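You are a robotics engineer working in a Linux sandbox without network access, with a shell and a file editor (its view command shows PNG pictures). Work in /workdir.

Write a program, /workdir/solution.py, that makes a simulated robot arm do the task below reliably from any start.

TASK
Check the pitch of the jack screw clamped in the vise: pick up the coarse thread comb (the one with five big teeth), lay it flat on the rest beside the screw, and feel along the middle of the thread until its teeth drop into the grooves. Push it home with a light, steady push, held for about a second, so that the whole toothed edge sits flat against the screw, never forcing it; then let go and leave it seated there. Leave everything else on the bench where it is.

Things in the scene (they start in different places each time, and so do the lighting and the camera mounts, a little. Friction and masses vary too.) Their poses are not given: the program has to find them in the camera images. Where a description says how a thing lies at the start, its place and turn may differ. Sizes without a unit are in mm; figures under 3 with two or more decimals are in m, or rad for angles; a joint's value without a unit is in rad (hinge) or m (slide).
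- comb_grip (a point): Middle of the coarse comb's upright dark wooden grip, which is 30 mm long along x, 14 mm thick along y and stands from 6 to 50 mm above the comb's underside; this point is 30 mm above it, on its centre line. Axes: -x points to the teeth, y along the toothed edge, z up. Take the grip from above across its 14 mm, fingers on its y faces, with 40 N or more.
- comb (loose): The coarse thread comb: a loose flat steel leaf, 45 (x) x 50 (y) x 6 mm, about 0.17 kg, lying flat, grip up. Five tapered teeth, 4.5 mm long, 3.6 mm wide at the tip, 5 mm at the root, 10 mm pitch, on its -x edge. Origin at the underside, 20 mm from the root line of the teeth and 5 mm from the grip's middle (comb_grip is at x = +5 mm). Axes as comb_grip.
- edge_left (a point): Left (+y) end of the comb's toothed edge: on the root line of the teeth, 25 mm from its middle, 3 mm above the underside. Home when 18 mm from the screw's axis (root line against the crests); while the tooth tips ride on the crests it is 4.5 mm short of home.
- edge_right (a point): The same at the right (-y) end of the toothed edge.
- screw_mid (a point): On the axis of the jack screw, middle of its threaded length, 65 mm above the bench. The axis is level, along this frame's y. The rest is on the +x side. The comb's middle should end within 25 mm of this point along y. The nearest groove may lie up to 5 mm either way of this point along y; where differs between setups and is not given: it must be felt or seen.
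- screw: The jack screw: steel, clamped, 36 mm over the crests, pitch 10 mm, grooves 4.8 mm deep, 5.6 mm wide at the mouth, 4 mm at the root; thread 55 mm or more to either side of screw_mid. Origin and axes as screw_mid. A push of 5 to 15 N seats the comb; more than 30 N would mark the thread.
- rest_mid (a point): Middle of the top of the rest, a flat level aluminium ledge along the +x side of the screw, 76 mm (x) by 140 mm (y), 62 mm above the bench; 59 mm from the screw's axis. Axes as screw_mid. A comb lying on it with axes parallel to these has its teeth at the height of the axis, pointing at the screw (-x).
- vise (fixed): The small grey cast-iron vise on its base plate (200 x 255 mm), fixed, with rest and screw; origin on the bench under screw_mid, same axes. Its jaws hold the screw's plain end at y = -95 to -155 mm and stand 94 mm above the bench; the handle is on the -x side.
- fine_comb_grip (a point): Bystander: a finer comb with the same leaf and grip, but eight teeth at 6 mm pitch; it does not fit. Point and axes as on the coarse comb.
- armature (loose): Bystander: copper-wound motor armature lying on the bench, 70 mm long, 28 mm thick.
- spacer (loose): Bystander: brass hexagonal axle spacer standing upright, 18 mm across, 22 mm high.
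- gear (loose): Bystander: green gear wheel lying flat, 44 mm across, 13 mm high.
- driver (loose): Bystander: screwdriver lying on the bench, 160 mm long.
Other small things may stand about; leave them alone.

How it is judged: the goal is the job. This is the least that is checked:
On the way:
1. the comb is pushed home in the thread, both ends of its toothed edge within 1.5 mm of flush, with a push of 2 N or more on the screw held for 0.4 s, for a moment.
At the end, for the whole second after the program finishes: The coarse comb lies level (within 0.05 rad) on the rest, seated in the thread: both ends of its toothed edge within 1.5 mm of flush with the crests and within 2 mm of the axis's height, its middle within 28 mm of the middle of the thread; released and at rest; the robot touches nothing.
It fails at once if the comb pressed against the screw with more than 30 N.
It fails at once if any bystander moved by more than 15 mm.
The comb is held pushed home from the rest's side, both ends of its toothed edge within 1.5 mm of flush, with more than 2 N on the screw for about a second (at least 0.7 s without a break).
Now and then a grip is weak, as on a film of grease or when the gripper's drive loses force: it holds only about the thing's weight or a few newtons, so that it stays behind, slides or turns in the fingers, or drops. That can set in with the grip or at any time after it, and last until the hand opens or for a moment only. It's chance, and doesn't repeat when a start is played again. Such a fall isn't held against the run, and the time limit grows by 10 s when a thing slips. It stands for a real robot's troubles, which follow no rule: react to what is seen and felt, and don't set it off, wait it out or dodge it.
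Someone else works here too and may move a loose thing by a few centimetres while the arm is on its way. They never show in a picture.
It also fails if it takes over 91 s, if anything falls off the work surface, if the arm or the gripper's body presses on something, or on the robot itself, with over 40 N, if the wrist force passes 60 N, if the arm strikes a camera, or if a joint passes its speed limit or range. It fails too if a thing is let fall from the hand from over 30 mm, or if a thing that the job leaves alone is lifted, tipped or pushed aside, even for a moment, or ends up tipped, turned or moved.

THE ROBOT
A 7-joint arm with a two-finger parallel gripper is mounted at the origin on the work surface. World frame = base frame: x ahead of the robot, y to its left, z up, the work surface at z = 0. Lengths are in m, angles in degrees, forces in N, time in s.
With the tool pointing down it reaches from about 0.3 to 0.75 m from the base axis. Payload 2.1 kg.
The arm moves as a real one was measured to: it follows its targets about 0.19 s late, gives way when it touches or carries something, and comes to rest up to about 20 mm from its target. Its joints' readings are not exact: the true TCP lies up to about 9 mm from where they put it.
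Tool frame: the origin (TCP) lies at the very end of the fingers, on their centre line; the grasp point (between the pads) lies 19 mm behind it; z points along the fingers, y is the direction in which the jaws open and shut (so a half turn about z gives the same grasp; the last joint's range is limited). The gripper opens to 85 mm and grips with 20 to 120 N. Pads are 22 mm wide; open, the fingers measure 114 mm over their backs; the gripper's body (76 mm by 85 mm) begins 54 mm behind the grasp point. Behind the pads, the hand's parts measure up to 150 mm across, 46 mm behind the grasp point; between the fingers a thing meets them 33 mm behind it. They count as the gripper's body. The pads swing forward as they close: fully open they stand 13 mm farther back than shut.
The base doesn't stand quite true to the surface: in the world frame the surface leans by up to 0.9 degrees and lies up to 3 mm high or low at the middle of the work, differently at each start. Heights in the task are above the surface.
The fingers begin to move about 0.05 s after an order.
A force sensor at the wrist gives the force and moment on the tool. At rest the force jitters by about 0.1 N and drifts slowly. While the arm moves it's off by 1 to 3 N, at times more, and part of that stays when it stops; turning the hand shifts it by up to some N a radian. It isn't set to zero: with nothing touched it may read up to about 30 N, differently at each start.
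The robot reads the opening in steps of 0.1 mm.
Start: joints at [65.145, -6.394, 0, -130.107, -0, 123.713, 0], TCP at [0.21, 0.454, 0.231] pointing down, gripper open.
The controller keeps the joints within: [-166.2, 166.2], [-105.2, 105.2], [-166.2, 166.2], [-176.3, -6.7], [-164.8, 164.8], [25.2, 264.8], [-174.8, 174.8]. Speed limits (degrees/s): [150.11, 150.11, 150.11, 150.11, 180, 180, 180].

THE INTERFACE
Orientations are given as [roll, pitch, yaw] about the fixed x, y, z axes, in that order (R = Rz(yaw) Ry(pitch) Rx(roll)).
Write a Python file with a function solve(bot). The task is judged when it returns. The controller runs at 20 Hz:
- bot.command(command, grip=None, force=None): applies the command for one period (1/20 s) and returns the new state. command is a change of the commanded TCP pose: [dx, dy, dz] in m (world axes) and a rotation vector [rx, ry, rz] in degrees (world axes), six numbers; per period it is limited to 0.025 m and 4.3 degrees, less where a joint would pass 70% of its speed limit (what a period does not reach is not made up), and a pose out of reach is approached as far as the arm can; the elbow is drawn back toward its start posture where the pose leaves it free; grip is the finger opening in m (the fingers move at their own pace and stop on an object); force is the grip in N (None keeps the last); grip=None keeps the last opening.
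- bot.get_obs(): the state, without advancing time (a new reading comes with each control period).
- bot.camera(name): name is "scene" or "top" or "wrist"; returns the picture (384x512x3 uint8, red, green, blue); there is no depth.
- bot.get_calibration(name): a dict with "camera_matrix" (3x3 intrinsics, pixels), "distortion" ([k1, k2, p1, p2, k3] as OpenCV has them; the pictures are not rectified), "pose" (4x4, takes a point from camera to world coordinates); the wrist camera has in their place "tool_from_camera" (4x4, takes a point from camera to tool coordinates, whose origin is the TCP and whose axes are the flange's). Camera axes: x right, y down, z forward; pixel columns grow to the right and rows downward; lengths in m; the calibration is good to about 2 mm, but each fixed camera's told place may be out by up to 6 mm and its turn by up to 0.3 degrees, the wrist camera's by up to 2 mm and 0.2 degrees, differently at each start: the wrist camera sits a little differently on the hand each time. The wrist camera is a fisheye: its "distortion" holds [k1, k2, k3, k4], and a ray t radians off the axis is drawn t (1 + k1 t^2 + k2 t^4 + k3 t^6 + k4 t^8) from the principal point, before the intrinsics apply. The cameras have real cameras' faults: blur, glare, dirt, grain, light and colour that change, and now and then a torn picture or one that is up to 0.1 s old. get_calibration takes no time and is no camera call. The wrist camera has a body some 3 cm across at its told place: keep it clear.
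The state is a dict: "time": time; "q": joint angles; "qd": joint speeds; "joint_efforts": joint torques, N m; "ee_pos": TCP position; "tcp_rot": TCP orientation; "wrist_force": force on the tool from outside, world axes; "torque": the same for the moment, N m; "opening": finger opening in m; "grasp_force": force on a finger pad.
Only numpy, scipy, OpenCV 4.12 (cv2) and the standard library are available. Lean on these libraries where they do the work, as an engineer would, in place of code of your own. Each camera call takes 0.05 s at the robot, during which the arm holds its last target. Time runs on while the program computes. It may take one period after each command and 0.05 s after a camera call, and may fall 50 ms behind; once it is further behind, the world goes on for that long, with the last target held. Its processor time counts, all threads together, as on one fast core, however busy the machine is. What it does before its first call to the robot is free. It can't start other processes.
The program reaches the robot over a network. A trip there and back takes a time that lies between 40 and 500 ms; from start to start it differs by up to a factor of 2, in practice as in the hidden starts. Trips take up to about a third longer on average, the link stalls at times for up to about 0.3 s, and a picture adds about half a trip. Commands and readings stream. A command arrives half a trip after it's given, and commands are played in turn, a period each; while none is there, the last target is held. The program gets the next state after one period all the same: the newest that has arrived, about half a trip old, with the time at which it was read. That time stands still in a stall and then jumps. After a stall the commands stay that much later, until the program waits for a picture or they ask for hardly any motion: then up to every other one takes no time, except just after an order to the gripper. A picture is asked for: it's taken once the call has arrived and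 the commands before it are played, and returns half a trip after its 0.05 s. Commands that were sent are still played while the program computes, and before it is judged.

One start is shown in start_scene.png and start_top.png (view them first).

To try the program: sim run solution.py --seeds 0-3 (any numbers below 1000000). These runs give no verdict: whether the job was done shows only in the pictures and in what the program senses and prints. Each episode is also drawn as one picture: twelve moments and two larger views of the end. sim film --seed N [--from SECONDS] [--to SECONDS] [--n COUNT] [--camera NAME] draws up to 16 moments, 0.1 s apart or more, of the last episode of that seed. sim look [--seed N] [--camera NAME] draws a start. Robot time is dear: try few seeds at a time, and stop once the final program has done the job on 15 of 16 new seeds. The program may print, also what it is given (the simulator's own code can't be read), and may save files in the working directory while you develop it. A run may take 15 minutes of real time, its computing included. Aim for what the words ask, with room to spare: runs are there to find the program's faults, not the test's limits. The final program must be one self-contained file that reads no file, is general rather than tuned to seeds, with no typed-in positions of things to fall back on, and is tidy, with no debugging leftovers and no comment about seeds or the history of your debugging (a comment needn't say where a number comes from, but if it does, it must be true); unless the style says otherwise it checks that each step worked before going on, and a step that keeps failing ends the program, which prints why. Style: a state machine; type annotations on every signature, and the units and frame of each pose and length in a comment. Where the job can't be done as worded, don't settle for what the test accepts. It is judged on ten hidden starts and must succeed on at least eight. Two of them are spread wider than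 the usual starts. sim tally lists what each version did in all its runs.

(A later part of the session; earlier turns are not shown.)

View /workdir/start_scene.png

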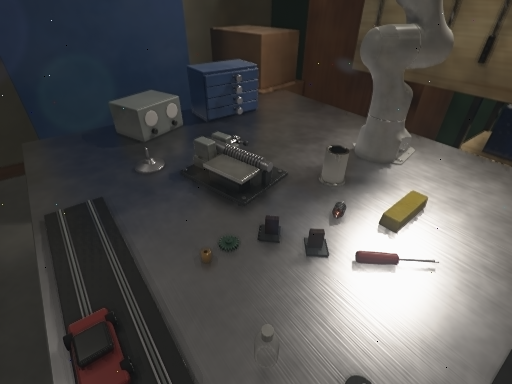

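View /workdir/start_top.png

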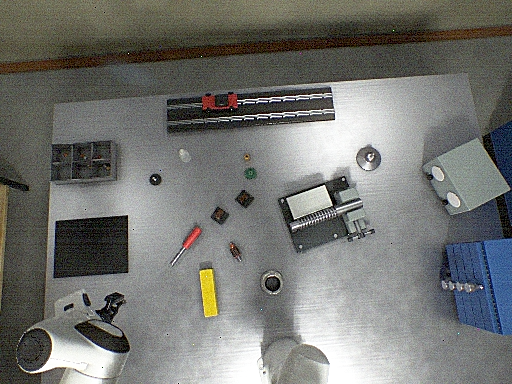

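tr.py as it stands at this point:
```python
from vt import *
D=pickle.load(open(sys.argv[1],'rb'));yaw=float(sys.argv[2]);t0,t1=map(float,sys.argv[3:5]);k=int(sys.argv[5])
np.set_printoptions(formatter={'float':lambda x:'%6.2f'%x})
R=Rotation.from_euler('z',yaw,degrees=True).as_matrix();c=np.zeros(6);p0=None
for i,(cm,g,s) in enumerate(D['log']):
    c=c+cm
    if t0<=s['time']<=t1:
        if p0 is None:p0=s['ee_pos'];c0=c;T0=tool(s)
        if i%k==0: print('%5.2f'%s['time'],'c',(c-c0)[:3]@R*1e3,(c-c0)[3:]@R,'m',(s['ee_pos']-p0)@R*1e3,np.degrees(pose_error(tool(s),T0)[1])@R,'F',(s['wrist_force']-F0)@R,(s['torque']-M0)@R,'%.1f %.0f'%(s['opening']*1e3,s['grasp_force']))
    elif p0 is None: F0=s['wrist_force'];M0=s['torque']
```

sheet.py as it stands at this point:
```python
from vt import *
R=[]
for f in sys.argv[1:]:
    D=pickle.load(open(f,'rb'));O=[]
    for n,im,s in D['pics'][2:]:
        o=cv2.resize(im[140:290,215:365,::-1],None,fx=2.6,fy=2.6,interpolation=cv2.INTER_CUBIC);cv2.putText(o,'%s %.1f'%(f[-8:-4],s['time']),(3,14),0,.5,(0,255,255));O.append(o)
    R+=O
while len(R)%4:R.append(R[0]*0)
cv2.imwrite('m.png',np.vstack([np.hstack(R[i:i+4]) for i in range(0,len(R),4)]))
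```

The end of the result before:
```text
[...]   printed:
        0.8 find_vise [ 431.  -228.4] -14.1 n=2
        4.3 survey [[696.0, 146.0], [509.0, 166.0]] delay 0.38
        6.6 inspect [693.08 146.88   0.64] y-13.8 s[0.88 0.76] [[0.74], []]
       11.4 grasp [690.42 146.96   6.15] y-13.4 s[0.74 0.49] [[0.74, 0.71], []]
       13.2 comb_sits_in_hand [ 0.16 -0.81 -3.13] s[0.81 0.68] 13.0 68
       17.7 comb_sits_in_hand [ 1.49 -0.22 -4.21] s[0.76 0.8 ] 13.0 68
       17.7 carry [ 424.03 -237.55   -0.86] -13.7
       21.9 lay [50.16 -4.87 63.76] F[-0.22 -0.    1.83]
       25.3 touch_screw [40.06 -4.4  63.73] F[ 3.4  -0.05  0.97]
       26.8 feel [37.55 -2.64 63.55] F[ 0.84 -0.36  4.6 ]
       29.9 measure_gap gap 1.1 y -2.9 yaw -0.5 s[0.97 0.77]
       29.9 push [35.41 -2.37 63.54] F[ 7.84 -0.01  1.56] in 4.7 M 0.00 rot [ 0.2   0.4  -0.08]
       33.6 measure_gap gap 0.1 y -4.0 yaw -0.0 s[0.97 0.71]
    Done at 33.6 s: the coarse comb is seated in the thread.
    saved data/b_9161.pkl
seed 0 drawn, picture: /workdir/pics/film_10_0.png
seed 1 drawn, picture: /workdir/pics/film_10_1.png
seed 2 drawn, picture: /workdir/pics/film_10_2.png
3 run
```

```bash
cd /workdir; python3 tr.py data/b_5937.pkl 16 21.5 37 6; python3 sheet.py data/b_*.pkl
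```

View /workdir/m.png

```text
21.61 c [  0.00   0.00  -0.70] [ -0.00   0.00  -0.01] m [  0.06  -0.08   0.03] [  0.00  -0.02   0.03] F [  0.01  -0.13   0.11] [  0.01   0.00  -0.01] 12.9 68
21.91 c [  0.00   0.00  -2.80] [ -0.01   0.02  -0.08] m [  0.22  -0.22  -0.91] [  0.00  -0.05   0.12] F [ -0.14  -0.12  -0.07] [ -0.00  -0.02  -0.01] 12.9 68
22.19 c [  0.00   0.00  -4.90] [ -0.02   0.04  -0.18] m [  0.26  -0.30  -3.15] [  0.01  -0.04   0.20] F [  0.22   0.04  -0.11] [ -0.01   0.02   0.01] 12.9 68
22.49 c [  0.00   0.00  -7.00] [ -0.03   0.06  -0.30] m [  0.44  -0.42  -4.14] [ -0.01  -0.07   0.28] F [  0.05   0.08   1.15] [  0.05   0.07  -0.01] 12.9 68
22.81 c [ -0.40  -0.00  -8.80] [ -0.03   0.09  -0.44] m [  0.63  -0.59  -4.21] [ -0.03  -0.12   0.35] F [  0.05   0.30   2.17] [  0.03   0.11  -0.01] 12.9 68
23.10 c [ -2.80  -0.00  -8.80] [ -0.03   0.13  -0.61] m [  0.80  -0.75  -4.21] [ -0.05  -0.16   0.39] F [ -0.12   0.54   2.98] [  0.06   0.14  -0.01] 12.9 68
23.41 c [ -5.20  -0.00  -8.48] [ -0.02   0.20  -0.78] m [  0.90  -1.12  -4.24] [ -0.04  -0.24   0.37] F [  0.18   0.64   3.83] [  0.15   0.05   0.00] 12.9 69
23.71 c [ -7.60  -0.00  -7.81] [ -0.01   0.29  -0.94] m [  0.88  -1.75  -4.27] [ -0.06  -0.31   0.34] F [  0.68   0.76   4.37] [  0.16  -0.01   0.00] 12.9 69
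24.01 c [-10.00  -0.00  -6.89] [  0.00   0.40  -1.09] m [  0.57  -2.63  -4.29] [ -0.09  -0.34   0.30] F [  0.79   0.92   4.90] [  0.16  -0.05  -0.01] 12.9 69
24.31 c [-12.40  -0.00  -5.80] [  0.03   0.52  -1.22] m [ -0.06  -3.50  -4.33] [ -0.11  -0.32   0.26] F [  0.97   0.59   4.93] [  0.12  -0.14  -0.00] 12.9 69
24.61 c [-14.80  -0.00  -4.80] [  0.06   0.62  -1.34] m [ -2.05  -4.41  -4.35] [ -0.12  -0.23   0.19] F [  1.24   0.31   4.31] [  0.04  -0.15   0.01] 12.9 69
24.90 c [-17.20  -0.00  -4.08] [  0.09   0.68  -1.44] m [ -4.69  -4.89  -4.31] [ -0.10  -0.09   0.11] F [  1.10   0.10   3.61] [ -0.02  -0.14   0.02] 12.9 69
25.21 c [-19.60  -0.01  -3.55] [  0.10   0.69  -1.50] m [ -7.35  -5.10  -4.27] [ -0.05   0.00   0.01] F [  1.01   0.06   3.73] [ -0.02  -0.18   0.01] 12.9 69
25.51 c [-22.00  -0.01  -3.09] [  0.11   0.69  -1.54] m [ -9.89  -5.23  -4.24] [ -0.03   0.05  -0.08] F [  1.13   0.13   2.98] [ -0.04  -0.18   0.01] 12.9 69
25.80 c [-24.40  -0.01  -2.84] [  0.12   0.68  -1.54] m [-12.26  -5.73  -4.24] [ -0.06   0.05  -0.17] F [  0.98  -0.21   2.93] [ -0.12  -0.21   0.01] 12.9 69
26.11 c [-26.80  -0.01  -2.66] [  0.13   0.66  -1.52] m [-14.75  -6.11  -4.21] [ -0.08   0.04  -0.27] F [  1.59  -0.59   2.20] [ -0.11  -0.38  -0.00] 12.9 69
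26.40 c [-29.11  -0.01  -2.71] [  0.16   0.69  -1.47] m [-14.92  -6.08  -4.24] [ -0.16  -0.20  -0.29] F [  2.42  -0.57   2.00] [ -0.16  -0.58  -0.03] 12.9 69
26.71 c [-31.08  -0.01  -2.91] [  0.21   0.79  -1.41] m [-15.06  -6.03  -4.18] [ -0.22  -0.43  -0.32] F [  3.04  -0.69   1.98] [ -0.14  -0.86  -0.03] 12.9 68
27.01 c [-32.28   0.19  -3.10] [  0.27   0.93  -1.35] m [-15.17  -6.05  -4.14] [ -0.24  -0.57  -0.35] F [  3.96  -0.70   1.80] [ -0.16  -1.07  -0.06] 12.9 68
27.30 c [-32.50   1.39  -3.41] [  0.34   1.12  -1.28] m [-15.22  -6.01  -4.15] [ -0.23  -0.60  -0.35] F [  4.34  -0.92   1.60] [ -0.22  -1.19  -0.06] 12.9 68
27.61 c [-32.58   2.59  -3.74] [  0.41   1.33  -1.21] m [-15.18  -5.96  -4.16] [ -0.24  -0.60  -0.34] F [  4.34  -1.39   1.73] [ -0.32  -1.16  -0.05] 12.9 68
27.89 c [-32.67   3.79  -4.08] [  0.49   1.52  -1.15] m [-15.17  -5.90  -4.17] [ -0.29  -0.57  -0.24] F [  4.43  -1.68   1.55] [ -0.46  -1.20  -0.05] 12.9 68
28.21 c [-32.66   4.99  -4.51] [  0.58   1.71  -1.13] m [-15.18  -5.81  -4.21] [ -0.34  -0.53  -0.14] F [  4.85  -2.19   1.31] [ -0.59  -1.26  -0.05] 12.9 68
28.51 c [-32.53   6.19  -5.07] [  0.70   1.88  -1.13] m [-15.12  -5.71  -4.21] [ -0.39  -0.50  -0.05] F [  4.85  -2.86   1.14] [ -0.71  -1.32  -0.05] 12.9 68
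28.81 c [-32.36   7.39  -5.72] [  0.82   2.05  -1.17] m [-15.10  -5.64  -4.23] [ -0.42  -0.48   0.01] F [  4.87  -3.35   0.90] [ -0.86  -1.31  -0.07] 12.9 68
29.10 c [-32.20   8.59  -6.43] [  0.95   2.21  -1.22] m [-15.08  -5.58  -4.24] [ -0.44  -0.47   0.05] F [  4.83  -3.48   0.79] [ -0.98  -1.30  -0.04] 12.9 68
29.39 c [-32.04   9.79  -7.12] [  1.09   2.37  -1.28] m [-15.07  -5.57  -4.24] [ -0.45  -0.46   0.07] F [  4.94  -3.86   1.05] [ -1.07  -1.29  -0.03] 12.9 68
29.71 c [-31.88  10.99  -7.77] [  1.23   2.52  -1.35] m [-15.05  -5.50  -4.25] [ -0.45  -0.45   0.09] F [  4.84  -4.29   1.16] [ -1.19  -1.26  -0.03] 12.9 68
30.00 c [-31.75  12.19  -8.38] [  1.38   2.67  -1.43] m [-15.05  -5.44  -4.27] [ -0.46  -0.45   0.10] F [  4.77  -4.65   1.04] [ -1.29  -1.25  -0.00] 12.9 68
30.30 c [-33.01  11.23  -8.97] [  1.52   2.83  -1.49] m [-15.01  -5.42  -4.26] [ -0.46  -0.45   0.11] F [  4.65  -5.03   1.23] [ -1.41  -1.23   0.00] 12.9 68
30.61 c [-34.94   9.09  -9.51] [  1.67   2.98  -1.56] m [-15.03  -5.40  -4.29] [ -0.46  -0.45   0.10] F [  4.89  -4.62   1.49] [ -1.35  -1.32   0.01] 12.9 68
30.91 c [-36.67   7.21  -9.96] [  1.81   3.13  -1.60] m [-15.13  -5.52  -4.31] [ -0.45  -0.45   0.09] F [  5.93  -3.67   1.33] [ -1.01  -1.57  -0.04] 12.9 68
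31.21 c [-38.04   5.80 -10.43] [  1.95   3.28  -1.68] m [-15.19  -5.62  -4.31] [ -0.42  -0.47   0.06] F [  6.15  -2.50   1.76] [ -0.74  -1.65  -0.07] 12.9 68
31.50 c [-39.27   4.80 -10.67] [  2.07   3.44  -1.75] m [-15.28  -5.67  -4.34] [ -0.37  -0.48   0.03] F [  6.48  -2.10   2.40] [ -0.61  -1.84  -0.07] 12.9 68
31.80 c [-40.28   4.00 -10.64] [  2.18   3.61  -1.78] m [-15.39  -5.73  -4.37] [ -0.33  -0.49   0.01] F [  7.10  -1.64   2.82] [ -0.54  -2.02  -0.09] 12.9 69
32.10 c [-41.07   3.39 -10.41] [  2.28   3.77  -1.81] m [-15.46  -5.76  -4.39] [ -0.30  -0.50  -0.01] F [  7.60  -1.44   3.09] [ -0.48  -2.18  -0.09] 12.9 69
32.39 c [-41.61   2.88 -10.00] [  2.37   3.94  -1.84] m [-15.53  -5.78  -4.42] [ -0.27  -0.50  -0.02] F [  8.25  -1.38   3.61] [ -0.48  -2.33  -0.10] 12.9 69
33.33 c [-40.40   2.24  -9.39] [  2.30   3.82  -1.78] m [-15.63  -5.83  -4.33] [ -0.22  -0.50  -0.05] F [  9.33  -1.59   1.97] [ -0.55  -2.75  -0.11] 12.9 68
33.62 c [-27.44  -0.59  -7.01] [  1.24   1.74  -1.21] m [-15.59  -5.80  -4.34] [ -0.22  -0.50  -0.04] F [  8.70  -1.85   1.24] [ -0.63  -2.58  -0.13] 12.9 68
33.91 c [-22.41  -1.69  -6.08] [  0.83   0.94  -0.99] m [-15.31  -5.77  -4.20] [ -0.23  -0.53  -0.03] F [  5.92  -2.29  -0.20] [ -0.68  -1.75  -0.10] 12.9 68
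34.23 c [-22.41  -1.69  -6.08] [  0.83   0.94  -0.99] m [-15.18  -5.79  -4.15] [ -0.23  -0.54  -0.03] F [  4.68  -2.06  -0.20] [ -0.63  -1.37  -0.08] 12.9 68
34.53 c [-22.41  -1.69  -6.08] [  0.83   0.94  -0.99] m [-16.17  -5.99  -5.38] [ -0.17  -0.43  -0.09] F [  0.16  -0.06   1.41] [  0.03   0.02  -0.01] 38.6 0
34.80 c [-22.41  -1.69  -6.08] [  0.83   0.94  -0.99] m [-16.52  -6.32  -5.73] [ -0.15  -0.41  -0.13] F [  0.19  -0.23   1.41] [  0.02  -0.01  -0.01] 52.0 0
35.13 c [-22.41  -1.69   4.19] [  0.83   0.94  -0.99] m [-16.52  -6.34  -5.72] [ -0.15  -0.41  -0.13] F [  0.10  -0.07   1.38] [  0.02   0.00  -0.00] 52.0 0
35.43 c [-22.41  -1.69  25.86] [  0.83   0.94  -0.99] m [-16.33  -6.45  -5.03] [ -0.18  -0.45  -0.13] F [  0.20   0.07   1.37] [  0.01  -0.00  -0.01] 52.0 0
35.73 c [-22.41  -1.69  45.26] [  0.83   0.94  -0.99] m [-16.10  -6.43  11.75] [ -0.15  -0.46  -0.13] F [ -0.10  -0.37   1.31] [  0.00   0.01   0.00] 52.0 0
36.03 c [-22.41  -1.69  50.16] [  0.83   0.94  -0.99] m [-16.03  -6.25  36.46] [ -0.18  -0.58  -0.12] F [ -0.10   0.09   1.47] [  0.00   0.01  -0.00] 52.0 0
36.33 c [-22.41  -1.69  50.16] [  0.83   0.94  -0.99] m [-16.33  -6.03  44.43] [ -0.20  -0.64  -0.12] F [  0.05  -0.12   1.39] [ -0.00   0.01   0.00] 52.0 0
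```

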